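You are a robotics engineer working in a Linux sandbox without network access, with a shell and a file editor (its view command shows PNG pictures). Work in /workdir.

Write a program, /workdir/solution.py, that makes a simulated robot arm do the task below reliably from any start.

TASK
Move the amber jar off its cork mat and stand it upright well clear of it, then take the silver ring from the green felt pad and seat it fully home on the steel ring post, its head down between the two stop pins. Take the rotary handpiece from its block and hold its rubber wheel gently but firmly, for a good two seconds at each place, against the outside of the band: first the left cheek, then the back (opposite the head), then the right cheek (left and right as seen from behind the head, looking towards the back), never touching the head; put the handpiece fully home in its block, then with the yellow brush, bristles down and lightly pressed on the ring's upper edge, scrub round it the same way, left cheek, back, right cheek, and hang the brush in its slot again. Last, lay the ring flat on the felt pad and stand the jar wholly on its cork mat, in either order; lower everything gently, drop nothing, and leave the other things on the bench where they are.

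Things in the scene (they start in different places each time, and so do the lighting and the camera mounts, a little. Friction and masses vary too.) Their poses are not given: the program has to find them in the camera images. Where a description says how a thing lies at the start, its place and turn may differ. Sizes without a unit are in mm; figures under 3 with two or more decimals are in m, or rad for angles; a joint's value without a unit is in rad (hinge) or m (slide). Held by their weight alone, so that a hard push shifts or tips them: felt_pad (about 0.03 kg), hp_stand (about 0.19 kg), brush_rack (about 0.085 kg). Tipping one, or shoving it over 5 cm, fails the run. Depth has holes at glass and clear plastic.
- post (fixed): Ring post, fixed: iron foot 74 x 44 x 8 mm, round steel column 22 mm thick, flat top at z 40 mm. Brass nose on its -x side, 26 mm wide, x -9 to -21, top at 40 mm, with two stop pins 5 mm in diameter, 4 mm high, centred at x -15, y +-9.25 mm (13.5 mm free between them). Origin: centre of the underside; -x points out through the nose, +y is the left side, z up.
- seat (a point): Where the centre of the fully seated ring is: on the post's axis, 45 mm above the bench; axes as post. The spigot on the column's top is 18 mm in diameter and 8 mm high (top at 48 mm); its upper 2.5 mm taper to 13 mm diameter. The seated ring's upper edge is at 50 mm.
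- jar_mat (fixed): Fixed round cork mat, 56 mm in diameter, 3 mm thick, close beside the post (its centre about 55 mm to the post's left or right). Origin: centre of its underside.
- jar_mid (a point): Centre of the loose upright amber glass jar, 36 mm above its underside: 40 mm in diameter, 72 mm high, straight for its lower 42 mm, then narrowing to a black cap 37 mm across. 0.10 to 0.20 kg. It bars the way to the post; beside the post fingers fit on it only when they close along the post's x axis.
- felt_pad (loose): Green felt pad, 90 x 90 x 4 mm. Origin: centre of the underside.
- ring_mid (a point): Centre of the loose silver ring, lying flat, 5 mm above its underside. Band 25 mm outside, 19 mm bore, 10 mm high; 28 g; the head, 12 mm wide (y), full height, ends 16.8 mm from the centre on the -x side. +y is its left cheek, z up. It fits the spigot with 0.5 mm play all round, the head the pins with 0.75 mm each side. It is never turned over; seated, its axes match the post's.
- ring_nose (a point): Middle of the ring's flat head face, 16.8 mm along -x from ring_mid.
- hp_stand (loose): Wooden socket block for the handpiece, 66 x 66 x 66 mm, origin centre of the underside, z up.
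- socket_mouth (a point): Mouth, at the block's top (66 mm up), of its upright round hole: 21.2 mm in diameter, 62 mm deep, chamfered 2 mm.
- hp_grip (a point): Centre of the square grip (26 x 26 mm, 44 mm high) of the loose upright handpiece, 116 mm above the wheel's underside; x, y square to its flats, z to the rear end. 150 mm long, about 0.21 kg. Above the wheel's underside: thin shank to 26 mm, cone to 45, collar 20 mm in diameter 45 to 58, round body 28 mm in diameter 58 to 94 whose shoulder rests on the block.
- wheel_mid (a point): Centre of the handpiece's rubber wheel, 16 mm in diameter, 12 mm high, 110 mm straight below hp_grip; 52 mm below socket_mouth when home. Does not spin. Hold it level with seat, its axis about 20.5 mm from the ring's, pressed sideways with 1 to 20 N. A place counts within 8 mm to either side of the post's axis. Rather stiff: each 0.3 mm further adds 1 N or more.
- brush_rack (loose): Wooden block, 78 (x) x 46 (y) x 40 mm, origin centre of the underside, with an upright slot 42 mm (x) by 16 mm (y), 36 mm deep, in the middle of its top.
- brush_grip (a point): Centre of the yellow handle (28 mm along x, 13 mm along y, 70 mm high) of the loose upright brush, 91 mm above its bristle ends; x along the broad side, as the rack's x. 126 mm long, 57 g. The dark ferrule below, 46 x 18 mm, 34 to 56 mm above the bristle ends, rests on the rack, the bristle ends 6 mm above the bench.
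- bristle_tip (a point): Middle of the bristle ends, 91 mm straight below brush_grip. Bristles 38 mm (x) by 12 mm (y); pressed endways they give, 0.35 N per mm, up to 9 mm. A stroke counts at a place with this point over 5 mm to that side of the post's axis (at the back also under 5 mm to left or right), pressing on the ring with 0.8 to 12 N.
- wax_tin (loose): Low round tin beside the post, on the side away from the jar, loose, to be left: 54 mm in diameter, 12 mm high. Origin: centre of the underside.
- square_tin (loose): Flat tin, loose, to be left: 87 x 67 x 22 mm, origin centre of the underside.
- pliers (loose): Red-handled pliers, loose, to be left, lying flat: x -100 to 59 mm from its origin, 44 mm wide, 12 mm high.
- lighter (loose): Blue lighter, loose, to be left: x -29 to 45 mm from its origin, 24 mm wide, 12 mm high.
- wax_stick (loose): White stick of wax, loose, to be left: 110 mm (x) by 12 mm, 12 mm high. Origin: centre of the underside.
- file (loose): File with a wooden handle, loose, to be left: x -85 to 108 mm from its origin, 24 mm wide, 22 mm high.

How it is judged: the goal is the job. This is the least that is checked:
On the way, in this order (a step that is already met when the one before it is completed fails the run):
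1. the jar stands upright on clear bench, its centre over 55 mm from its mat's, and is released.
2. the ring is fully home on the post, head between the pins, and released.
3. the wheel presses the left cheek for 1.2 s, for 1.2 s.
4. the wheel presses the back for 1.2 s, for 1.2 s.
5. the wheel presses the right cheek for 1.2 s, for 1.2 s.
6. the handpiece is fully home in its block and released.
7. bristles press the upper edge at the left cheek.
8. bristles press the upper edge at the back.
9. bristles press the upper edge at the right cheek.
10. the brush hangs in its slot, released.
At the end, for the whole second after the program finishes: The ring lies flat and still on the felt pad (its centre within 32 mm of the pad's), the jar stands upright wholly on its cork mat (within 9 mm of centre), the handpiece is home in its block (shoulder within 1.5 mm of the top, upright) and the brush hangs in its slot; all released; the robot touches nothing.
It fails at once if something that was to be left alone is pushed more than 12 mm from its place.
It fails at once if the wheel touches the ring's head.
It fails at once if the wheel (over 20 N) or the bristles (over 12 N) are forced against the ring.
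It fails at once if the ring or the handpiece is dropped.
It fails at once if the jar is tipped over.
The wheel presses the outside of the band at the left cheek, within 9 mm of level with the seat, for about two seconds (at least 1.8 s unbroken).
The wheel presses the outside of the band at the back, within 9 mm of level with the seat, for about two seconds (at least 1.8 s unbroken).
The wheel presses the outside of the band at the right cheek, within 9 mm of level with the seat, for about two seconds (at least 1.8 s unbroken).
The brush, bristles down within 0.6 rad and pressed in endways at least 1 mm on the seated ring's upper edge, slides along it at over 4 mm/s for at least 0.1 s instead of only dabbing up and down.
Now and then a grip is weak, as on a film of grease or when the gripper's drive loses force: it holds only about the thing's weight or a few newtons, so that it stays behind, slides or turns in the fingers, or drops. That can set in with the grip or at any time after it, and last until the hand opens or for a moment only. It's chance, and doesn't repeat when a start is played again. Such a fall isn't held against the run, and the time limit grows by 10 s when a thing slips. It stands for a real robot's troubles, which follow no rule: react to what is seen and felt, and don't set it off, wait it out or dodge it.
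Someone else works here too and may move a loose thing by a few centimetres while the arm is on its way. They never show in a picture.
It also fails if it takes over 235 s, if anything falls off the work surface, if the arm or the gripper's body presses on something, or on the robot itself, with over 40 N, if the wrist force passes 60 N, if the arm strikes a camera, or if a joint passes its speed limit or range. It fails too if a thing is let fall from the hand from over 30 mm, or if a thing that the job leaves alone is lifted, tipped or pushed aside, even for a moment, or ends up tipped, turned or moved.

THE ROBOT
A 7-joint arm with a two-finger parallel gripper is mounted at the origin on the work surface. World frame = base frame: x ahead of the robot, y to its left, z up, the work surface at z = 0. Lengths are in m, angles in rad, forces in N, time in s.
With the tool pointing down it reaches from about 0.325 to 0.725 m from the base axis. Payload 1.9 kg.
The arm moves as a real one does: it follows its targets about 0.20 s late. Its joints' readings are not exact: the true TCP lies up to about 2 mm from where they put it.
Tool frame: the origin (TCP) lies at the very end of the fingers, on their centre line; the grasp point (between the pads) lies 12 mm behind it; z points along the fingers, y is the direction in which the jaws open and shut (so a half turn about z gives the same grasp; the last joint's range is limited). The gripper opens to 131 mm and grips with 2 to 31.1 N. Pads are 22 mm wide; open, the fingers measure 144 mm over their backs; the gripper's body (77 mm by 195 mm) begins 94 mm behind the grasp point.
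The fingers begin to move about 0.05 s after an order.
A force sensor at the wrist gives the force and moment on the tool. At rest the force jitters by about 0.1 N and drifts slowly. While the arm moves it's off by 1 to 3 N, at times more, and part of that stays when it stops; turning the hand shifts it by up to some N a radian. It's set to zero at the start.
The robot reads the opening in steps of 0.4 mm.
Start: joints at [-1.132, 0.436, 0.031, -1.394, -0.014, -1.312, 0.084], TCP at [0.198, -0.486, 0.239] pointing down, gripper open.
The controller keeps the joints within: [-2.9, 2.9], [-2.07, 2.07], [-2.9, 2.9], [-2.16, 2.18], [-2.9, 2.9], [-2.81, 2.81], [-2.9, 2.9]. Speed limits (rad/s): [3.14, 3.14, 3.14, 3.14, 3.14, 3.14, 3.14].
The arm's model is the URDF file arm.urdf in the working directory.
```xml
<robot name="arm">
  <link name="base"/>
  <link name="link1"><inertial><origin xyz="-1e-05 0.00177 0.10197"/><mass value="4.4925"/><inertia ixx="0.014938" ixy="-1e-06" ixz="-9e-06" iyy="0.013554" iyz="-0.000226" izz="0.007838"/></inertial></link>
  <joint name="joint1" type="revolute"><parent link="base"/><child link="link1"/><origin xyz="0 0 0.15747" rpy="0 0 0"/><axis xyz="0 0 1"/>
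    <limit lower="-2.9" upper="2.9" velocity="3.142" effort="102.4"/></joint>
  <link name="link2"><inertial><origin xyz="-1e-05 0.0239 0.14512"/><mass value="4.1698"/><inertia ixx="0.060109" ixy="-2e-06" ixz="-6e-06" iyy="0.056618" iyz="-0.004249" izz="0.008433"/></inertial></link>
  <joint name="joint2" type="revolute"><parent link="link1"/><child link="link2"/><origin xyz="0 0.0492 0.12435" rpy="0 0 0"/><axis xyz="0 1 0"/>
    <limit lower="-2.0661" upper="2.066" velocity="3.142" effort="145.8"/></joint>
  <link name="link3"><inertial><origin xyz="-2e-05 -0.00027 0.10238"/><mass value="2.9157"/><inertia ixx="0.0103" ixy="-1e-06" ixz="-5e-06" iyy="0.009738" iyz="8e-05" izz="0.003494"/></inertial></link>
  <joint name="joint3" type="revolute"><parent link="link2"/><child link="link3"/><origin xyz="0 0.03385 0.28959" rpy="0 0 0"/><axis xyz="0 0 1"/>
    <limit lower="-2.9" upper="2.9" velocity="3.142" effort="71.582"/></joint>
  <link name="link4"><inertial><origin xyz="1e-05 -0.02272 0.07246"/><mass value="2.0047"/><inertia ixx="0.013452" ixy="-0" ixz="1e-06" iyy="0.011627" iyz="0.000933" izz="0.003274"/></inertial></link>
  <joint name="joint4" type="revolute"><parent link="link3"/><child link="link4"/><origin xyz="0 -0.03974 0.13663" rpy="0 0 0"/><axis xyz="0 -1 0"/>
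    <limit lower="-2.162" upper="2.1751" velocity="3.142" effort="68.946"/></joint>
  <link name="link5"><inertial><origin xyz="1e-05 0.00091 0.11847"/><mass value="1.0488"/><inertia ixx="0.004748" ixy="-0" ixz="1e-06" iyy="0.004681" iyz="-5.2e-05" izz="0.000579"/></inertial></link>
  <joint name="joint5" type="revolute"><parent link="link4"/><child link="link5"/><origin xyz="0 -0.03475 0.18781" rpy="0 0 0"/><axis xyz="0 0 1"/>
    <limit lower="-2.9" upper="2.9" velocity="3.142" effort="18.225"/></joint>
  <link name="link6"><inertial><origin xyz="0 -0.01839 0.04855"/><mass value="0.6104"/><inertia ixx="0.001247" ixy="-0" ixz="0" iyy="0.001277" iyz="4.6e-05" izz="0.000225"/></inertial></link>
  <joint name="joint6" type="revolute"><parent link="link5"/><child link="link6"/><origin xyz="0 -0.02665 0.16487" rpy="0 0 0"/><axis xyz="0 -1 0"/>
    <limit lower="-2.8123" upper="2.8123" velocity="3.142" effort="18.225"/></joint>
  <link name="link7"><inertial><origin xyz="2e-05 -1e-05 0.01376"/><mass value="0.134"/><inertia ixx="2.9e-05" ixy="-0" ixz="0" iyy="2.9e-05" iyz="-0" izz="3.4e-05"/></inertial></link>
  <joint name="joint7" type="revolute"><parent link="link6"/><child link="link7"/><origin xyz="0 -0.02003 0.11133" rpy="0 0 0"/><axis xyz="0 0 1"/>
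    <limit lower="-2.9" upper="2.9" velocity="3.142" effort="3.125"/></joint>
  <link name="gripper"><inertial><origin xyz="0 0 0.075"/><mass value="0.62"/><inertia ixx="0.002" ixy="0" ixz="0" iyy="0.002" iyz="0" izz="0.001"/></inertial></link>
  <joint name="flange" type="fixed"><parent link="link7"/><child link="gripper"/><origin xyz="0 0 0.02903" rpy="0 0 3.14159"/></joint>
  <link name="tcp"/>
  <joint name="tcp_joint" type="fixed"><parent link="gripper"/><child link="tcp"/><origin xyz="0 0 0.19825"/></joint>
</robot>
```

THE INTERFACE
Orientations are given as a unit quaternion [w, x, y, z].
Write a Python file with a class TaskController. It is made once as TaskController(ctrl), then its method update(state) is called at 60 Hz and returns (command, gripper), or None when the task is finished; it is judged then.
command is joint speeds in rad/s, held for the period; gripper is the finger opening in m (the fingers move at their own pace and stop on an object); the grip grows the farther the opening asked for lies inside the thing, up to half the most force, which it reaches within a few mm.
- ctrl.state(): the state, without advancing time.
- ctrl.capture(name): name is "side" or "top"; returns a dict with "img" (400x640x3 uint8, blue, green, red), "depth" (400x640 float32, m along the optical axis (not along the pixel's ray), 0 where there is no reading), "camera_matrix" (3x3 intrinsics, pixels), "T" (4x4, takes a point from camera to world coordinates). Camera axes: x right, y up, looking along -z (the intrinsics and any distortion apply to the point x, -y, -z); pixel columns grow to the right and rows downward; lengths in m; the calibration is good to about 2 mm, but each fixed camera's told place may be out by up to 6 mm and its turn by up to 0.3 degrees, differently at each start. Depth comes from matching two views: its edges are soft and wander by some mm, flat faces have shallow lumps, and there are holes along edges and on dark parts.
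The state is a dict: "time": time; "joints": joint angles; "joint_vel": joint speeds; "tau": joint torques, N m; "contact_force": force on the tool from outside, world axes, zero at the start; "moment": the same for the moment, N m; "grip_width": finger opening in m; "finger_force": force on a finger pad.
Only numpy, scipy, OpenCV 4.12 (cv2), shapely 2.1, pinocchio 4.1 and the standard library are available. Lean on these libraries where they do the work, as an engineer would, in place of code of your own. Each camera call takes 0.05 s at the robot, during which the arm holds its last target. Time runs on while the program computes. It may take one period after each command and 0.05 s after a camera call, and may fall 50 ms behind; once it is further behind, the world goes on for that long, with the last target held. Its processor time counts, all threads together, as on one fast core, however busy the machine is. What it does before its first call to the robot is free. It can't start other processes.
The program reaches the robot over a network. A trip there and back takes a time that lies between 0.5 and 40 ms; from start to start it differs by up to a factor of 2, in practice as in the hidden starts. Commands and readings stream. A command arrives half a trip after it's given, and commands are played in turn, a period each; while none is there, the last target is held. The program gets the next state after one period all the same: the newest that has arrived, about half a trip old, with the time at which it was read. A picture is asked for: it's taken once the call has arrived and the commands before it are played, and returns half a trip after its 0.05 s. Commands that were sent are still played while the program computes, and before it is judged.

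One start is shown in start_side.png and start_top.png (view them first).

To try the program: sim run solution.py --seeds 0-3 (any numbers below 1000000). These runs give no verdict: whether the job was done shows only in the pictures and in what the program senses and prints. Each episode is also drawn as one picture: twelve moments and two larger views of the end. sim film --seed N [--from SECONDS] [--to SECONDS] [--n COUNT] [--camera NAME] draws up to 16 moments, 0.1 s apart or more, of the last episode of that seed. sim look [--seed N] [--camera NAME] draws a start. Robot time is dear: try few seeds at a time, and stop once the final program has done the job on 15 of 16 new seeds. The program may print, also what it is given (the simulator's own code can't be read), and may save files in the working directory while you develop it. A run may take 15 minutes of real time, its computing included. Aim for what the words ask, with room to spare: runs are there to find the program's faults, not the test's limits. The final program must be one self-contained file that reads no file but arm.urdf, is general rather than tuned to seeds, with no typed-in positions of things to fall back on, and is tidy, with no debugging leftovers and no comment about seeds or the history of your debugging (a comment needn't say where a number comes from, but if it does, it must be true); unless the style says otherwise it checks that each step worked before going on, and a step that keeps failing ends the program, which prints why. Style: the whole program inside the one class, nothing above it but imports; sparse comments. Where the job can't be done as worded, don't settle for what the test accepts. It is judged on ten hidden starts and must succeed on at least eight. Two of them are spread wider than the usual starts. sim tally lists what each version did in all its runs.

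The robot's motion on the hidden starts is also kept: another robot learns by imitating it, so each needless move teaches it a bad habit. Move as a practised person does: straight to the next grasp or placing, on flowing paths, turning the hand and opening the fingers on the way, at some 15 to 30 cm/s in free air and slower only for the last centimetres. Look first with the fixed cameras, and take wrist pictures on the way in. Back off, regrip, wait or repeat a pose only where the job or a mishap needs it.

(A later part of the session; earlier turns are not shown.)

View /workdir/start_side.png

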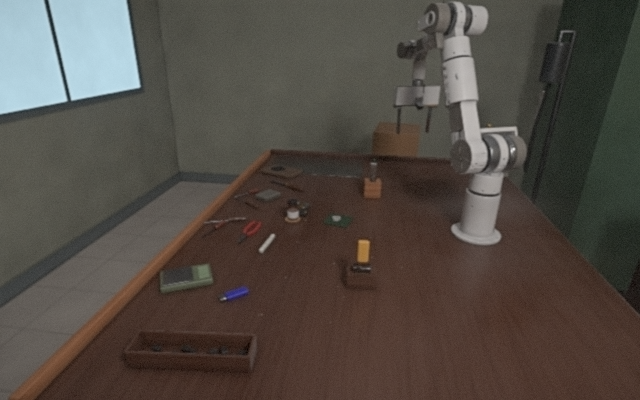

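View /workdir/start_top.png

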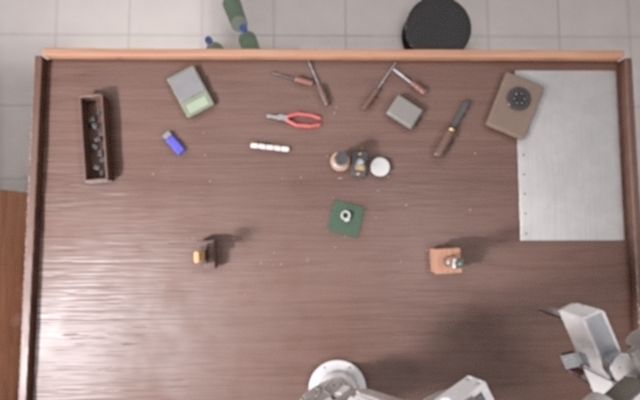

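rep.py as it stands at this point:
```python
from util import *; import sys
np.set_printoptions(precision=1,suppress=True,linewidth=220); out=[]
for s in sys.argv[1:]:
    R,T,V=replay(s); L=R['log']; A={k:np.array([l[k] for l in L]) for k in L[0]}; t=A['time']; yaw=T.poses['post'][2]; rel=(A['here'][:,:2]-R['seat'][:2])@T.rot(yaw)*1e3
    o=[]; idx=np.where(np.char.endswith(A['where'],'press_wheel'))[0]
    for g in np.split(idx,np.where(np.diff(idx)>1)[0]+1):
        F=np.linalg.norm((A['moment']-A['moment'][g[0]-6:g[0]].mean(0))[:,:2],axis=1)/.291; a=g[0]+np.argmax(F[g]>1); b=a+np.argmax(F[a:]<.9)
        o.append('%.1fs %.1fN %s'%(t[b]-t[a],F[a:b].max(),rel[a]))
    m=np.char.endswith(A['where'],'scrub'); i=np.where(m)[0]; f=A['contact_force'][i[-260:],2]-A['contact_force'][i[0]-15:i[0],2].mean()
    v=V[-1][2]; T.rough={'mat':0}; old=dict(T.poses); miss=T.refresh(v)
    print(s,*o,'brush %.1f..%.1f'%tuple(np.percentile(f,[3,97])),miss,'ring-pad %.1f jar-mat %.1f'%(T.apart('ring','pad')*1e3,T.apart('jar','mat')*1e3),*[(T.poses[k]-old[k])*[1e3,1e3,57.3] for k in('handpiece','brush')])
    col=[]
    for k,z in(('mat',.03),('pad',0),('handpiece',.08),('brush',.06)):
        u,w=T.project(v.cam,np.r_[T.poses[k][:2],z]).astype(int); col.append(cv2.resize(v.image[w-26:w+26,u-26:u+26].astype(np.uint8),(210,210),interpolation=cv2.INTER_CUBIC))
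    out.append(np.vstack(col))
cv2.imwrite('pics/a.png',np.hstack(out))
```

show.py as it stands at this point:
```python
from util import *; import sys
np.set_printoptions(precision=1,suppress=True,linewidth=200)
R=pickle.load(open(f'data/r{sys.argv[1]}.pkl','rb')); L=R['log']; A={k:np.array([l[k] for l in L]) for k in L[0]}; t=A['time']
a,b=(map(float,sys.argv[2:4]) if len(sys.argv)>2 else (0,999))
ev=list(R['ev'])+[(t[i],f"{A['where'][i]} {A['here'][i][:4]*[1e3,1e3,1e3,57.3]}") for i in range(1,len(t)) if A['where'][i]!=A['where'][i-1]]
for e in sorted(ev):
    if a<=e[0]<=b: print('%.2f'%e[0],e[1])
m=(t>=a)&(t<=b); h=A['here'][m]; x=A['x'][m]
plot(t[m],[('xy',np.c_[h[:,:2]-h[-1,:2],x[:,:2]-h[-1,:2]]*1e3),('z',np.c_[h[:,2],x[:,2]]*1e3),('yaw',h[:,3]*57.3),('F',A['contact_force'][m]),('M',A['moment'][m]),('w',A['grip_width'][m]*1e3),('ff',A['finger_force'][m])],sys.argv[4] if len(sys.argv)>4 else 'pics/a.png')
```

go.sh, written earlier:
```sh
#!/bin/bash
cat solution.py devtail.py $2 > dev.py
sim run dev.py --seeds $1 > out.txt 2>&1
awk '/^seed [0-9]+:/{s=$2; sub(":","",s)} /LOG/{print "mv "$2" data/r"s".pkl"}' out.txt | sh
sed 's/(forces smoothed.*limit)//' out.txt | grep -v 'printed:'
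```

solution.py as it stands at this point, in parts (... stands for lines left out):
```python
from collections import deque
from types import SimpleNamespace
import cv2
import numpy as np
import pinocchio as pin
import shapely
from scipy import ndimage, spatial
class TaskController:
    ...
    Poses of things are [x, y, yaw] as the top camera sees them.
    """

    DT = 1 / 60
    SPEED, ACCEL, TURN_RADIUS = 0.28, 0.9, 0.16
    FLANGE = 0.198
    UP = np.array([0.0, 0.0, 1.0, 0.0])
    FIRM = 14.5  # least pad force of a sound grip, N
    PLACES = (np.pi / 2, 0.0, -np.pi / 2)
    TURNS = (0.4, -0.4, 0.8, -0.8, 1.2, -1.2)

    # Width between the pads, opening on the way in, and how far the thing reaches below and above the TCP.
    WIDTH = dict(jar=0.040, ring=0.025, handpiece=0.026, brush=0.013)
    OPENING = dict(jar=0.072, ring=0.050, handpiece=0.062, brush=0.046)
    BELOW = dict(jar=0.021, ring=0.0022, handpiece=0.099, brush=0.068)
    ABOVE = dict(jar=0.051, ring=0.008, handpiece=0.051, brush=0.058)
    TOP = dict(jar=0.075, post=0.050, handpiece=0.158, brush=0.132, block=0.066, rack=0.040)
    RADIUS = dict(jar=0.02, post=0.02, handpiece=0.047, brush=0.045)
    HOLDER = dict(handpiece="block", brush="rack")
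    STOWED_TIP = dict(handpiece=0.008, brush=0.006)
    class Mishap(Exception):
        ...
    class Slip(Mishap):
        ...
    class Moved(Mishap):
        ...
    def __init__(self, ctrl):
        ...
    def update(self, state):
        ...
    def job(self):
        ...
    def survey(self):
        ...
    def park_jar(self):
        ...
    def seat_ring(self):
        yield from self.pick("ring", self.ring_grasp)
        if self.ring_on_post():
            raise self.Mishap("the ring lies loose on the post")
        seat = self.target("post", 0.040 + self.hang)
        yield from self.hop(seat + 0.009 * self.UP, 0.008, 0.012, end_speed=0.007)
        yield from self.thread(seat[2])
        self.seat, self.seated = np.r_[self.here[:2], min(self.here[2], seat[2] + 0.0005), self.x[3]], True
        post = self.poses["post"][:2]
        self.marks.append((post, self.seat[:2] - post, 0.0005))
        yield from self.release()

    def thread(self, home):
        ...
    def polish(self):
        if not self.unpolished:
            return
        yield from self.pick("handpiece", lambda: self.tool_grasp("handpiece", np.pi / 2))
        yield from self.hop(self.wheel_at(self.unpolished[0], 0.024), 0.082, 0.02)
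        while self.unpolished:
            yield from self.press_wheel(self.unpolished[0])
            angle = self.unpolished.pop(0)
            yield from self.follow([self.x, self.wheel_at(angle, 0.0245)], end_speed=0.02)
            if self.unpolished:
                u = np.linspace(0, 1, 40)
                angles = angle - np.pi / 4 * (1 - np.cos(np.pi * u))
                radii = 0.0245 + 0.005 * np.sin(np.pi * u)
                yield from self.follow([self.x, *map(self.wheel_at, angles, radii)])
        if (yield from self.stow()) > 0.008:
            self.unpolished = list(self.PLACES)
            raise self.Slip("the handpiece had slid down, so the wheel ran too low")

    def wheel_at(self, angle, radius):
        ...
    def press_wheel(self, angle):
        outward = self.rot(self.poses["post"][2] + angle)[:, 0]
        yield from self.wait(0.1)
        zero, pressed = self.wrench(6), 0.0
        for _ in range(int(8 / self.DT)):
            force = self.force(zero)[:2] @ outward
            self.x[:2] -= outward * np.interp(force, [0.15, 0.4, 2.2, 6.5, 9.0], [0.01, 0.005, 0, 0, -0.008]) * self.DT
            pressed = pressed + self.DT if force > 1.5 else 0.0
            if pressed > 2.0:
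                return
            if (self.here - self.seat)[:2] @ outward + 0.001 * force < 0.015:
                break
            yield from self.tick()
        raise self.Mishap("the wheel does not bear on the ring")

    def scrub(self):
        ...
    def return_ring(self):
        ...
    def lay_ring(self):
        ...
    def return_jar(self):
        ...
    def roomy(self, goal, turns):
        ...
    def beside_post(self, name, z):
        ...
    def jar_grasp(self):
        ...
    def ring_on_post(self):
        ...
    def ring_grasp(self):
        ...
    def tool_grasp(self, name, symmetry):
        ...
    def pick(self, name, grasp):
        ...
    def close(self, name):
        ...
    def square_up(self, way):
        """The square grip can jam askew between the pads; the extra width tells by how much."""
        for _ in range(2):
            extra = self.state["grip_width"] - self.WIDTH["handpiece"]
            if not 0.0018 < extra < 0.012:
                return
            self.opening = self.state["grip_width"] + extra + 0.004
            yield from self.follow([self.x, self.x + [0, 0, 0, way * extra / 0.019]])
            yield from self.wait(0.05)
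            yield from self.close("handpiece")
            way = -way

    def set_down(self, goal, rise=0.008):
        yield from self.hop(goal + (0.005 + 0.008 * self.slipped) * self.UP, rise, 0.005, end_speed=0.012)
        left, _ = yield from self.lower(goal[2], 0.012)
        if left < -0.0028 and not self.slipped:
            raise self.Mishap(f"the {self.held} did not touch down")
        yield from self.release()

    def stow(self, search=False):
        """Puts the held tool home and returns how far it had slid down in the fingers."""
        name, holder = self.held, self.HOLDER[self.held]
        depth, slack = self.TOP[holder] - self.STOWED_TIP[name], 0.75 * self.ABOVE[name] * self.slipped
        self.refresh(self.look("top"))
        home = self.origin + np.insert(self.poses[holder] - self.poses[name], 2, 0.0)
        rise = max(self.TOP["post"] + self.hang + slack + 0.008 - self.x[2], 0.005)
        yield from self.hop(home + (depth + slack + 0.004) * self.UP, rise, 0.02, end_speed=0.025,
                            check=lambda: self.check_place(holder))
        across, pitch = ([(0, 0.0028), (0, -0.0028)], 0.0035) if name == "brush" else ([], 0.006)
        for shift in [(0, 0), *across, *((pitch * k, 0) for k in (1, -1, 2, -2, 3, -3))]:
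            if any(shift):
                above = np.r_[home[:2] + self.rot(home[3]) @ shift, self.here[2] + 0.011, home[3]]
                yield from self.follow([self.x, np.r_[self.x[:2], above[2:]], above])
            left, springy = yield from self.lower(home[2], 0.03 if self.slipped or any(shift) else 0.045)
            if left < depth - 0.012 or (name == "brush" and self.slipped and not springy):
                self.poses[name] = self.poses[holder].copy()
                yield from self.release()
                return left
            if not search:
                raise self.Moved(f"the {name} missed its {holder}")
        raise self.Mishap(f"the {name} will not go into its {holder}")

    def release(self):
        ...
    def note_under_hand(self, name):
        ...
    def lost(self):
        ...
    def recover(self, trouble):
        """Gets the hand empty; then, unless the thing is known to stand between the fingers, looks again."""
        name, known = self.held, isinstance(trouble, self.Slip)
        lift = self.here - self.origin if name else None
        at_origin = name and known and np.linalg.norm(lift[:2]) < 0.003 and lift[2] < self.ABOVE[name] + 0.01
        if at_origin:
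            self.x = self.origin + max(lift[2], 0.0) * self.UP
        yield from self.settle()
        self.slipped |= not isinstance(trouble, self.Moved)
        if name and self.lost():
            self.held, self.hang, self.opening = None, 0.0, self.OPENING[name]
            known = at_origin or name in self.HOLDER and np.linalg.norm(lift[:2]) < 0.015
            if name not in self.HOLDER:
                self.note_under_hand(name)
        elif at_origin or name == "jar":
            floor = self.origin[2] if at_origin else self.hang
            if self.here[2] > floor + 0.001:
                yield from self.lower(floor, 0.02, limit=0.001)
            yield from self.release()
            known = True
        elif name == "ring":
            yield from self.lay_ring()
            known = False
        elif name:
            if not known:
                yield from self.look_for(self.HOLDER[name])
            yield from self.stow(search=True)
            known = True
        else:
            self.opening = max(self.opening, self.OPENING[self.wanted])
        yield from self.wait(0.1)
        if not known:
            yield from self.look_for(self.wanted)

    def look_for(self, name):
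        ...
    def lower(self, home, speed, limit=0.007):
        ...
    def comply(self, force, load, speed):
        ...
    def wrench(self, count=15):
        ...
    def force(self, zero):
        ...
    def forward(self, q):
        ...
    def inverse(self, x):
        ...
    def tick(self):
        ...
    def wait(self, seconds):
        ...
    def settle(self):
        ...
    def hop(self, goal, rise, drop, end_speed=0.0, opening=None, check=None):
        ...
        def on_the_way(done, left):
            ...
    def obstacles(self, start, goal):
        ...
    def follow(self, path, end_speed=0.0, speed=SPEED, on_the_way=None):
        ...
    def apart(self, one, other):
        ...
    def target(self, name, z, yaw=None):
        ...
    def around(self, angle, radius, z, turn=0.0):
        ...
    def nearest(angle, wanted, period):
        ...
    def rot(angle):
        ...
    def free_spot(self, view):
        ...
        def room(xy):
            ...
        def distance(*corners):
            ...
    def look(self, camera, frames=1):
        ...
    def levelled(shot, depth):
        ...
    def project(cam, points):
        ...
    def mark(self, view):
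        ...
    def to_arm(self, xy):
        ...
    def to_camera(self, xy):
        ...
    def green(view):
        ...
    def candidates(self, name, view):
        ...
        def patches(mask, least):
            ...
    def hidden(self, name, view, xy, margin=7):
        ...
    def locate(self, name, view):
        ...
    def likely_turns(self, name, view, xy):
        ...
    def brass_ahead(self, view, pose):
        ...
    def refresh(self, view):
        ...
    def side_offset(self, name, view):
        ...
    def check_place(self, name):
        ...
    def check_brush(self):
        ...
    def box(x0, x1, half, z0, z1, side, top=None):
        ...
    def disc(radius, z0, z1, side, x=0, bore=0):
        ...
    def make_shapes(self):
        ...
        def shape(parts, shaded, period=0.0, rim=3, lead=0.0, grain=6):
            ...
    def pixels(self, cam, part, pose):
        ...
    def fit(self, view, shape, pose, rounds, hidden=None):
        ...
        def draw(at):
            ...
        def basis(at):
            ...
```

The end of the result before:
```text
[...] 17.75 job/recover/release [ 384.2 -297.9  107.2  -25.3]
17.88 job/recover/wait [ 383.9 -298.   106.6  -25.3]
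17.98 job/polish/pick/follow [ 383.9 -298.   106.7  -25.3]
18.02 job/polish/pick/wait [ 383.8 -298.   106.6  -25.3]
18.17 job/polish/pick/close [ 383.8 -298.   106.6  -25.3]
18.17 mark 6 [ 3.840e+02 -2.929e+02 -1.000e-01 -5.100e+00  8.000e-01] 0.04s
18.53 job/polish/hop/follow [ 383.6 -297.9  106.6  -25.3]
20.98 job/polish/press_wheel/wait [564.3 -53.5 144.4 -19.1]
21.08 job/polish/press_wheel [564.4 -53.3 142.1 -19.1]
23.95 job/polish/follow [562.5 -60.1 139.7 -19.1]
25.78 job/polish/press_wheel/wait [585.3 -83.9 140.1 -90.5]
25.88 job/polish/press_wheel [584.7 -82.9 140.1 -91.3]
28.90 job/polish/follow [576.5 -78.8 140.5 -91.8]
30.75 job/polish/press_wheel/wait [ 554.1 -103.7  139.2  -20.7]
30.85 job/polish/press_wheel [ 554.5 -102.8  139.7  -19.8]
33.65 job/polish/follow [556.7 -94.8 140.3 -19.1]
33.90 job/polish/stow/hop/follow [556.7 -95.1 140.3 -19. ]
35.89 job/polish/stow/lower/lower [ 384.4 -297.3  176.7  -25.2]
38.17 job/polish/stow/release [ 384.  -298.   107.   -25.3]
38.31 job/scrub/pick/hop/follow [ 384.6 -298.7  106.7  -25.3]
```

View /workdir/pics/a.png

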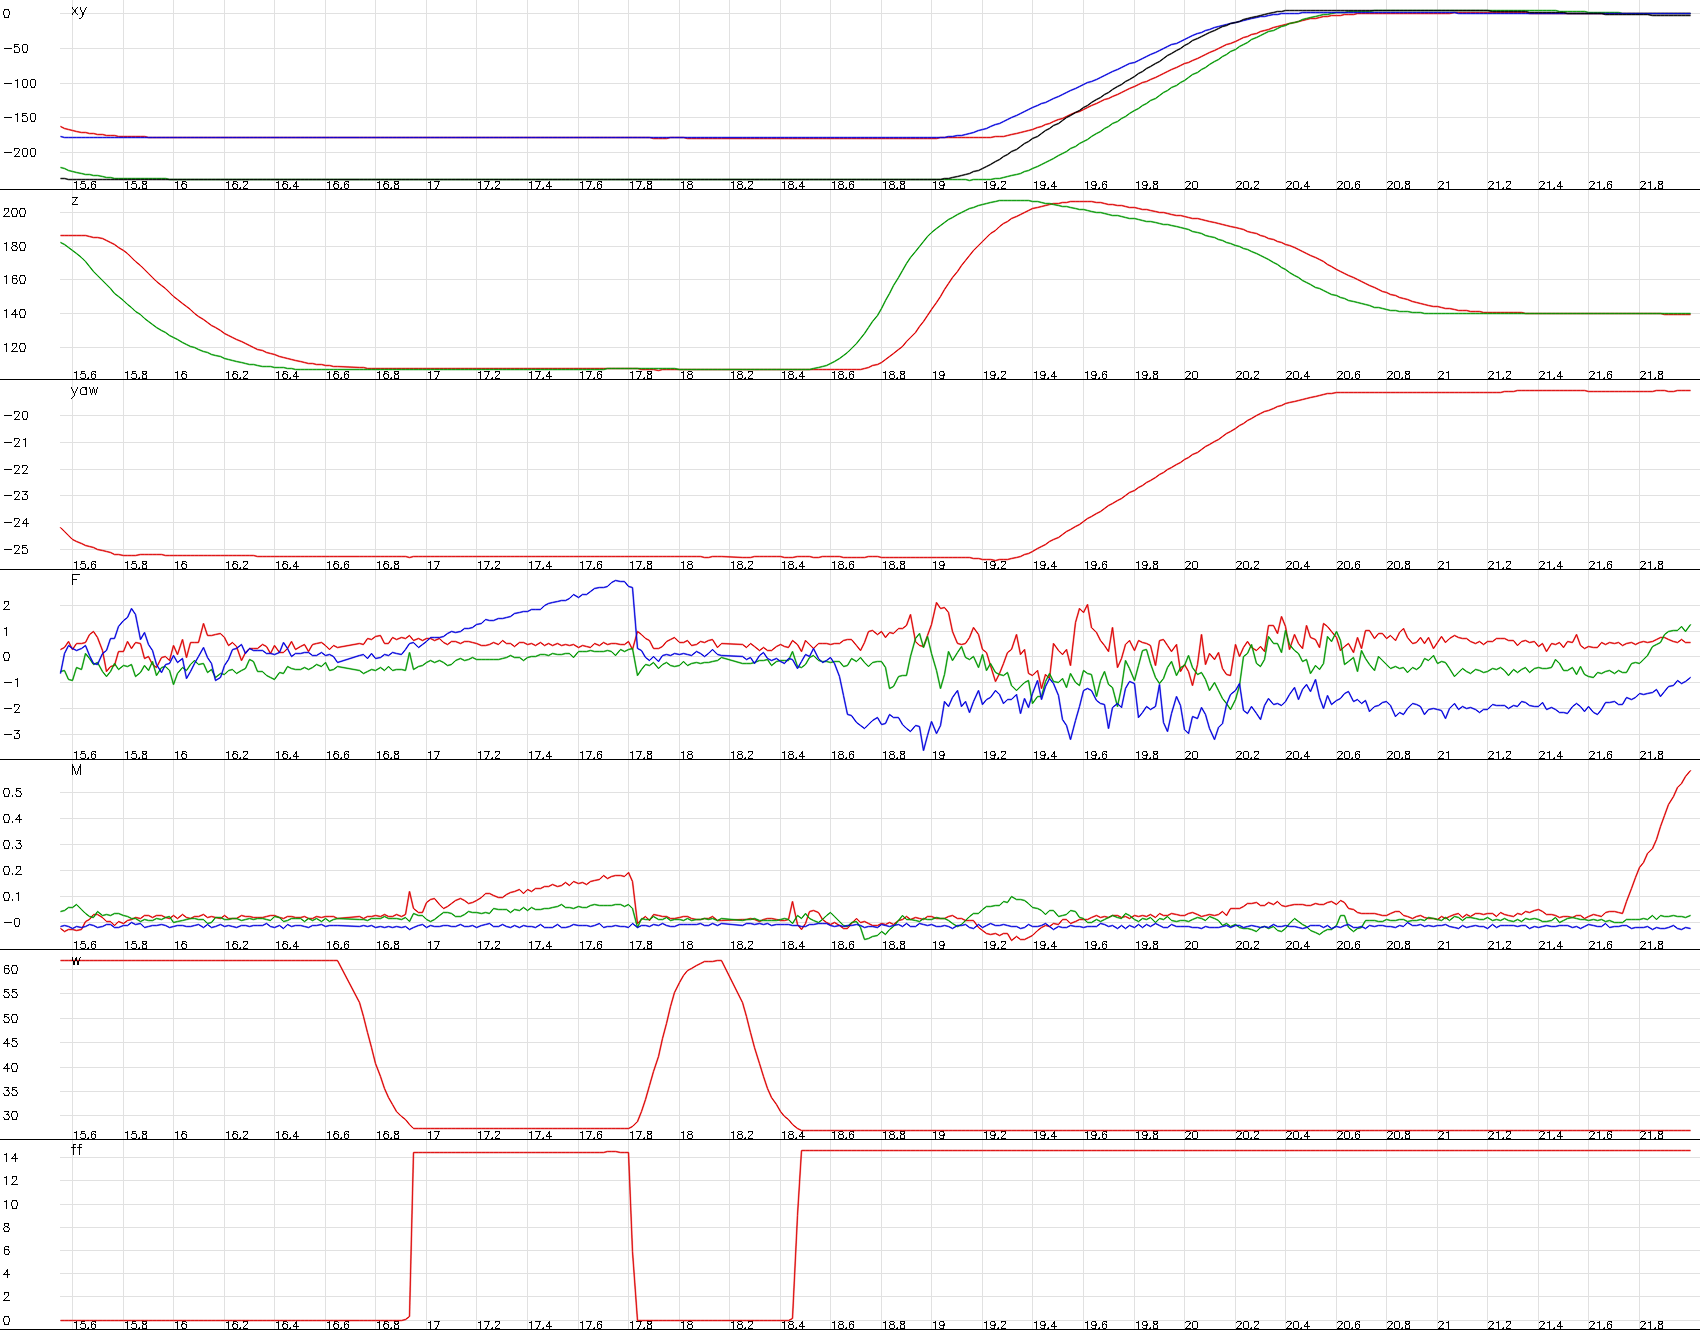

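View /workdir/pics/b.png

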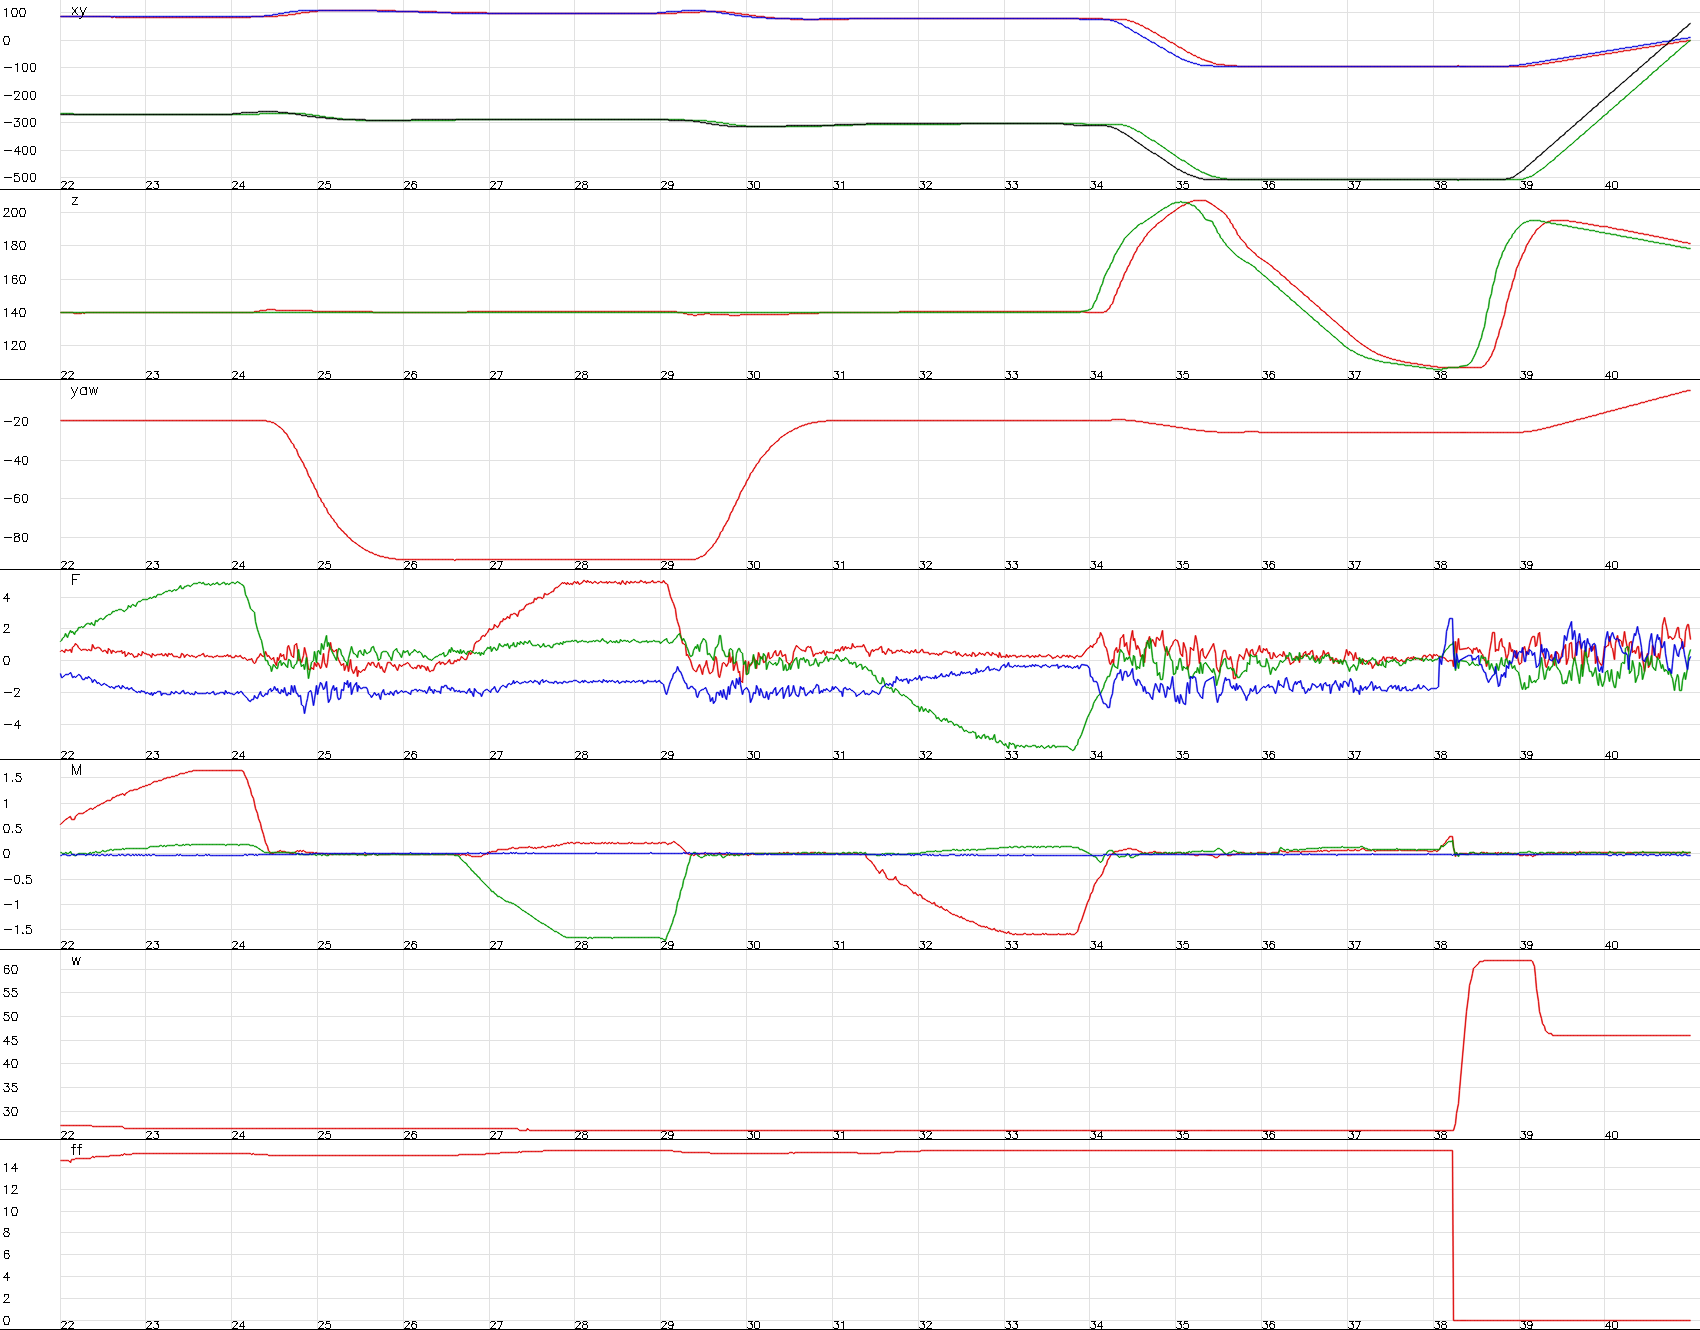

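```bash
cd /workdir && cat > ffs.py <<'E'
import pickle,glob,os,numpy as np
for f in sorted(glob.glob('data/r[0-9]*.pkl'),key=os.path.getmtime):
    R=pickle.load(open(f,'rb')); L=R['log']
    if len(L)<200: continue
    h=np.array([l['held'] for l in L]); ff=np.array([l['finger_force'] for l in L]); w=np.array([l['grip_width'] for l in L])*1e3
    idx=np.where(h!='')[0]; o=[]
    for g in np.split(idx,np.where(np.diff(idx)>1)[0]+1):
        if len(g): o.append('%s[%.1f>%.1f min%.1f w%.1f>%.1f]'%(h[g[0]][0],ff[g[0]],ff[g[-1]],ff[g].min(),w[g[0]],w[g[-1]]) if h[g[0]]=='handpiece' or ff[g].min()<15.2 else h[g[0]][0])
    print(f[5:-4],*o)
E
python3 ffs.py
```

```text
r0 j r h[15.5>15.5 min15.5 w26.0>26.0]
r3
r7 j r h[15.1>6.8 min6.8 w26.4>26.0] h[15.5>15.5 min15.4 w26.0>26.0] b[15.5>3.9 min3.9 w13.0>13.0] b r j
r8 j r h[15.5>15.5 min15.5 w26.0>26.0] b r j
r9 j r h[15.4>15.5 min15.4 w26.0>26.0] b r j
r2 j r h[15.4>15.4 min5.0 w26.0>26.0] h[15.5>15.5 min15.5 w26.0>26.0] b r[15.6>3.7 min3.7 w23.6>23.9] r j
r1 j[15.5>11.7 min0.0 w39.4>39.4] j r h[15.5>15.5 min1.0 w26.0>26.0] h[15.5>15.5 min15.5 w26.0>26.0] b[15.5>15.5 min0.0 w13.0>13.0] b r j
r4 j r h[15.0>15.5 min14.8 w27.5>26.0] b r[15.5>3.8 min3.8 w23.6>23.9] r j[15.5>10.5 min10.5 w39.4>39.4] j
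r5 j r[15.6>1.2 min0.0 w23.6>16.9] r h[15.1>15.5 min15.1 w26.4>26.0] b[15.5>3.7 min3.7 w13.0>13.0] b r[15.6>1.2 min0.0 w23.6>16.2] r j
r6 j r h[15.1>15.5 min15.1 w26.4>26.0] b r[15.6>3.7 min3.7 w23.6>23.9] r j
r11 j r h[14.6>15.5 min14.6 w27.1>26.0] b r j
r12 j r h[15.3>15.5 min15.1 w26.8>26.0] b r j
r10 j r h[15.4>15.5 min15.3 w26.0>26.0] b r j
r13 j r h[15.3>15.5 min15.3 w26.0>26.0] b[15.5>12.8 min12.8 w13.0>13.0] b r j[15.5>6.4 min6.4 w39.4>39.8] j
r14 j r h[15.4>15.5 min15.4 w26.0>26.0] b r j
r15 j r h[15.3>15.5 min15.3 w26.4>26.0] b r j
r105 j r h[15.5>15.5 min15.5 w26.0>26.0] b r j
r113 j r h[15.5>15.5 min15.5 w26.0>26.0] b r j
r121 j r h[14.7>15.5 min14.7 w27.1>26.0] b r j
r120 j[15.5>9.2 min9.2 w39.4>39.4] j r h[14.7>15.4 min14.7 w27.1>26.0] b r j
r203 j r h[14.5>14.5 min14.5 w27.5>27.5] h[14.6>15.5 min14.4 w27.1>26.0] b[15.5>15.6 min4.3 w13.0>13.0] b r j
```

```bash
cd /workdir && python3 -c "
import cv2,numpy as np
o=[]
for n in (88,89):
    im=cv2.imread(f'pics/film_{n}_203.png')
    o.append(np.hstack([cv2.resize(im[930:1005,400:475],(400,400),interpolation=cv2.INTER_CUBIC),cv2.resize(im[840:915,920:995],(400,400),interpolation=cv2.INTER_CUBIC),cv2.resize(im[280:345,445:510],(400,400),interpolation=cv2.INTER_CUBIC),cv2.resize(im[280:345,745:810],(400,400),interpolation=cv2.INTER_CUBIC)]))
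cv2.imwrite('pics/a.png',np.vstack(o))"
```

View /workdir/pics/a.png

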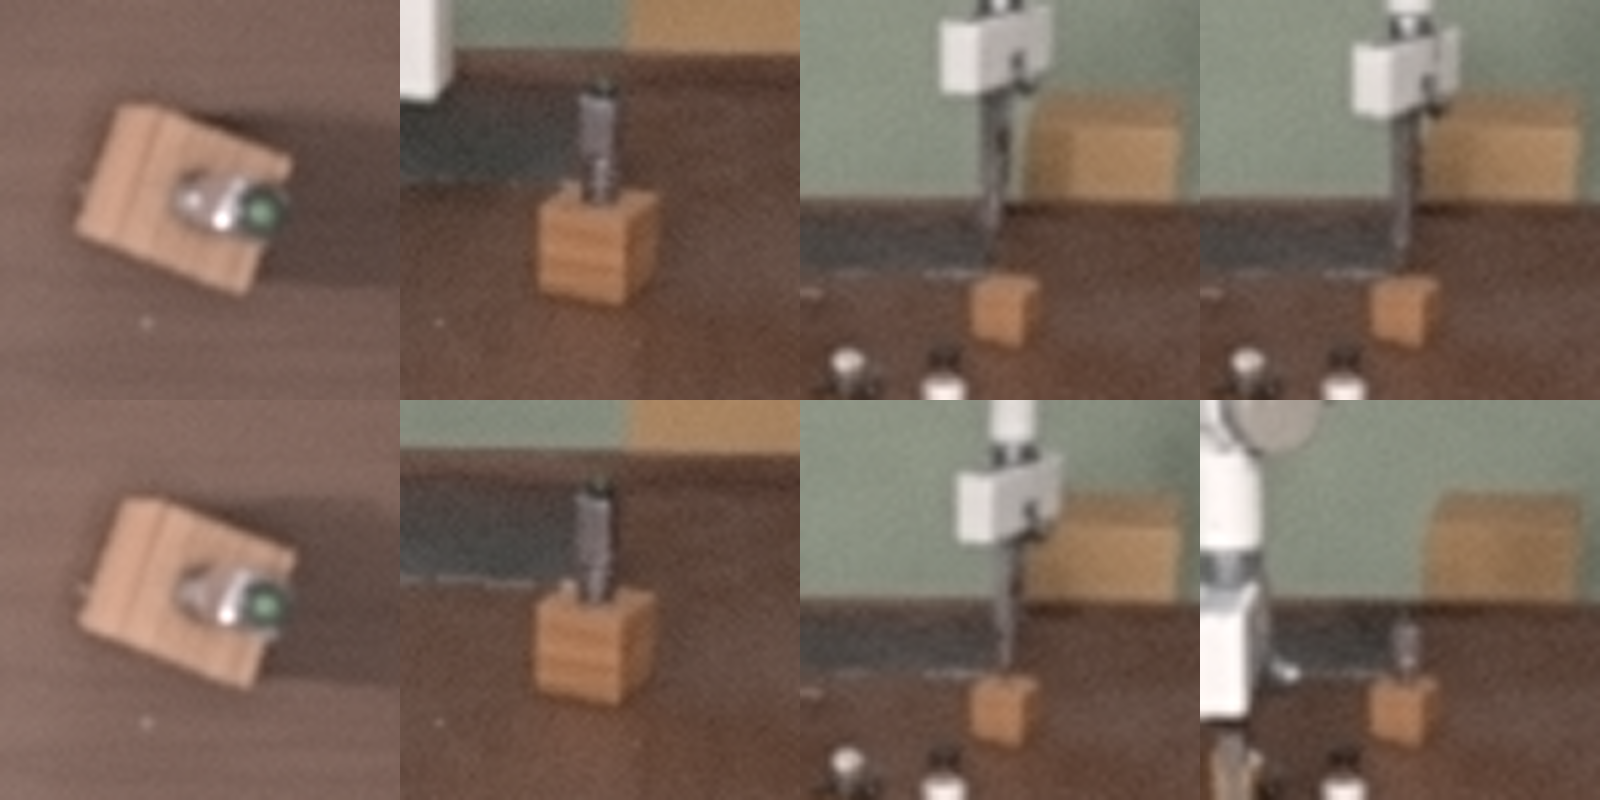

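```bash
cd /workdir && cat > mz.py <<'E'
import pickle,glob,os,numpy as np
np.set_printoptions(precision=1,suppress=True,linewidth=220)
rot=lambda a:np.array([[np.cos(a),-np.sin(a)],[np.sin(a),np.cos(a)]])
for f in sorted(glob.glob('data/r[0-9]*.pkl'),key=os.path.getmtime)[2:]:
    R=pickle.load(open(f,'rb')); L=R['log']; A={k:np.array([l[k] for l in L]) for k in L[0]}
    idx=np.where(np.char.endswith(A['where'],'press_wheel'))[0]; o=[]
    for g in np.split(idx,np.where(np.diff(idx)>1)[0]+1):
        M=A['moment'][g[-25:]].mean(0)-A['moment'][g[0]-3:g[0]+15].mean(0); F=np.array([-M[1],M[0]])/.297
        Fh=F@rot(A['here'][g[-1],3])
        o.append('F%s off %5.1f |'%(Fh,1e3*M[2]/Fh[1]))
    i=np.where(np.char.find(A['where'],'polish/stow/lower')>=0)[0]
    if len(i): o.append((A['x'][i[-1],:2]-A['x'][i[0],:2])@rot(A['x'][i[0],3])*1e3)
    print(f[5:-4].ljust(5),*o)
E
python3 mz.py
```

```text
r7    F[-0.6  5.6] off   1.1 | F[0.9 5.5] off   2.1 | F[ 0.8 -5.4] off   0.2 | [-0.3  0. ]
r8    F[-1.1  5.5] off  -2.0 | F[1.1 5.5] off  -0.8 | F[ 0.7 -5.5] off  -0.8 | [-0.6  0. ]
r9    F[-0.   5.1] off  -0.8 | F[-0.1  4.3] off  -2.2 | F[-0.  -4.5] off  -3.9 | [-1.2  0.1]
r2    F[0.2 5.6] off   0.1 | F[0.3 2.2] off  -0.9 | F[0.7 5.5] off  -0.8 | F[ 0.4 -5.4] off  -2.9 | [-0.4 -0.1]
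r1    F[-1.1  5.5] off  -2.0 | F[1.1 5.5] off  -1.2 | F[ 0.9 -5.5] off  -0.8 | [-0.1  0.4]
r4    F[1.1 3.8] off  -3.9 | F[1.4 5.4] off  -2.9 | F[-0.1 -5.4] off  -5.3 |
r5    F[-1.   5.5] off  -0.8 | F[0.8 5.6] off  -1.9 | F[ 0.4 -5.5] off  -1.9 | [-0.2  1.1]
r6    F[1.8 5.3] off  -0.4 | F[2.1 5.2] off   0.6 | F[-0.3 -5.5] off  -1.5 | [18. -0.]
r11   F[1.6 5.2] off   1.4 | F[1.5 5.4] off   1.2 | F[ 0.5 -5.4] off  -2.1 | [-0.1  0. ]
r12   F[-2.6  5. ] off  -4.3 | F[-1.6  5.4] off  -2.5 | F[ 1.7 -5.3] off  -3.6 | [-0.5 -0.1]
r10   F[-1.5  5.5] off  -4.6 | F[0.3 5.6] off  -2.0 | F[ 0.9 -5.4] off  -3.1 | [-0.5 -0.2]
r13   F[0.3 5.6] off  -0.5 | F[0.9 5.5] off   0.3 | F[ 0.5 -5.4] off  -2.2 | [-0.3  0.1]
r14   F[0.5 5.6] off  -1.0 | F[1.3 5.5] off   0.3 | F[ 0.2 -5.5] off  -1.6 | [-0.4  0.1]
r15   F[0.5 5.6] off   1.6 | F[1.  5.5] off   0.8 | F[ 0.4 -5.5] off  -3.4 | [-0.1 -0.2]
r105  F[-0.3  5.6] off  -3.3 | F[0.9 5.6] off  -1.5 | F[ 1.1 -5.5] off   0.2 | [-0.5  0.1]
r113  F[-0.3  5.6] off  -2.7 | F[0.9 5.5] off   0.1 | F[ 0.4 -5.5] off   0.4 | [-0.1  0.1]
r121  F[1.8 5.2] off  -0.2 | F[1.6 5.3] off  -0.1 | F[-0.6 -5.5] off  -4.4 | [-0.2 -0.1]
r120  F[2.3 5.1] off   1.7 | F[2.2 5.1] off   1.9 | F[-1.5 -5.2] off  -3.6 | [-0.5  0. ]
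r203  F[-2.3  5. ] off  -2.3 | F[-0.9  5.5] off   0.0 | F[ 1.4 -5.2] off   3.0 | [-0.1 -0. ]
```

```bash
cd /workdir && python3 - <<'E'
s=open('solution.py').read()
def r(a,b):
    global s
    assert s.count(a)==1,a
    s=s.replace(a,b)
r("FIRM = 14.5","FIRM = 14.0")
r("if not 0.0018 < extra < 0.012:","if not 0.0013 < extra < 0.012:")
r('''        if (yield from self.stow()) > 0.008:
''','''        if (yield from self.stow()):
''')
r('''returns how far it had slid down in the fingers."""''','''returns whether it had slid or turned in the fingers."""''')
r('''                yield from self.release()
                return left
''','''                yield from self.release()
                return left > 0.008 or any(shift)
''')
r('''            yield from self.stow(search=True)
''','''            shifted = yield from self.stow(search=True)
            if name == "handpiece" and shifted and not known:
                self.unpolished = list(self.PLACES)
''')
r('''        outward = self.rot(self.poses["post"][2] + angle)[:, 0]
''','''        outward, across = self.rot(self.poses["post"][2] + angle)[:, 0], self.rot(self.x[3])[:, 0]
''')
r('''            force = self.force(zero)[:2] @ outward
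            self.x[:2] -= outward * np.interp(force, [0.15, 0.4, 2.2, 6.5, 9.0], [0.01, 0.005, 0, 0, -0.008]) * self.DT
''','''            force, drag = np.array([outward, across]) @ self.force(zero)[:2]
            feed = np.interp(force, [0.15, 0.4, 2.2, 3.5, 9.0], [0.01, 0.005, 0, 0, -0.006])
            self.x[:2] += (0.001 * drag * across - feed * outward) * self.DT
''')
open('solution.py','w').write(s)
E
./go.sh 203,120,12 audit.py; python3 rep.py 203 120 12; python3 mz.py | tail -3; python3 show.py 203 15 40 pics/b.png >/dev/null
```

View /workdir/pics/b.png

```text
seed 203: ran (83.61 s, 1.05 s of it while the program computed)
  peaks : {'wrist_N': 5.55, 'joint_speed': 0.54}
    park_jar at 5.7 s: the grip on the jar gave way
    seat_ring at 13.4 s: the grip on the ring gave way
    LOG data/run_3570540.pkl t=82.1 j -0.1 | r 3.4 | SEAT 0.3 1.6s [ 0.3 -0.3  0. ] | SQ 27.5>26.0 way -1 turn -4 | h 0.3 | b 0.2 | r 0.3 | j 0.3
    WEAK 5.67-5.70 jar job/park_jar/set_down/hop/follow ff 6.7
    WEAK 13.37-13.43 ring job/seat_ring/thread/thread ff 4.0
seed 120: ran (78.02 s, 0.98 s of it while the program computed)
  peaks : {'wrist_N': 5.86, 'joint_speed': 0.54}
    polish at 17.7 s: the grip on the handpiece gave way
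    scrub at 43.6 s: the grip on the brush gave way
    LOG data/run_3427574.pkl t=76.5 j 0.3 | SEAT 0.4 1.6s [ 0.1 -0.7  0. ] | SQ 26.8>26.8 way 1 turn 0 | h 0.2 | b -0.4 | b -0.4 | r 0.3 | j 0.3
    WEAK 17.71-17.73 handpiece job/polish/hop/follow ff 9.9
    WEAK 43.52-48.92 brush job/scrub/hop/follow ff 7.4
seed 12: ran (70.03 s, 1.06 s of it while the program computed)
  peaks : {'wrist_N': 5.73, 'joint_speed': 0.53}
    LOG data/run_3455922.pkl t=68.5 j 0.2 | SEAT 0.3 1.8s [-1.3 -0.1  0. ] | SQ 26.8>26.8 way 1 turn 0 | h 0.6 | b 0.2 | r 0.3 | j 0.3
seed 12 drawn, picture: /workdir/pics/film_92_12.png
seed 120 drawn, picture: /workdir/pics/film_92_120.png
seed 203 drawn, picture: /workdir/pics/film_92_203.png
3 run
203 2.4s 5.6N [-0.  18.9] 2.4s 5.7N [18.3 -0.3] 2.5s 5.5N [  0.1 -20.5] brush 1.2..2.1 [] ring-pad 4.0 jar-mat 2.3 [ 0.2 -0.4 -0.2] [0.3 0.1 0.7]
120 2.5s 5.7N [ 0.1 18.4] 2.5s 5.8N [20.3  0. ] 2.6s 5.6N [  0.1 -20.1] brush 1.3..2.0 [] ring-pad 0.4 jar-mat 2.1 [-0.4 -1.7 -0.8] [0.  0.5 0.6]
12 2.5s 5.7N [-0.3 19. ] 2.5s 5.9N [19.6  0.1] 2.5s 5.4N [  0.3 -20.1] brush 1.6..2.4 [] ring-pad 4.6 jar-mat 2.8 [-0.6 -1.2 -0.9] [-0.1  1.2  1.7]
r12   F[-1.7  4.5] off  -1.4 | F[-0.8  4.8] off  -0.3 | F[ 0.3 -5.1] off  -3.4 | [-0.6 -0.2]
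r120  F[0.4 5.2] off   2.3 | F[-0.1  4.7] off  -1.6 | F[ 0.  -5.2] off  -1.9 | [-0.5  0. ]
r203  F[-0.2  4.8] off  -0.3 | F[0.3 4.6] off   1.2 | F[ 0.7 -4.8] off  -0.0 | [-0.1  0.1]
```

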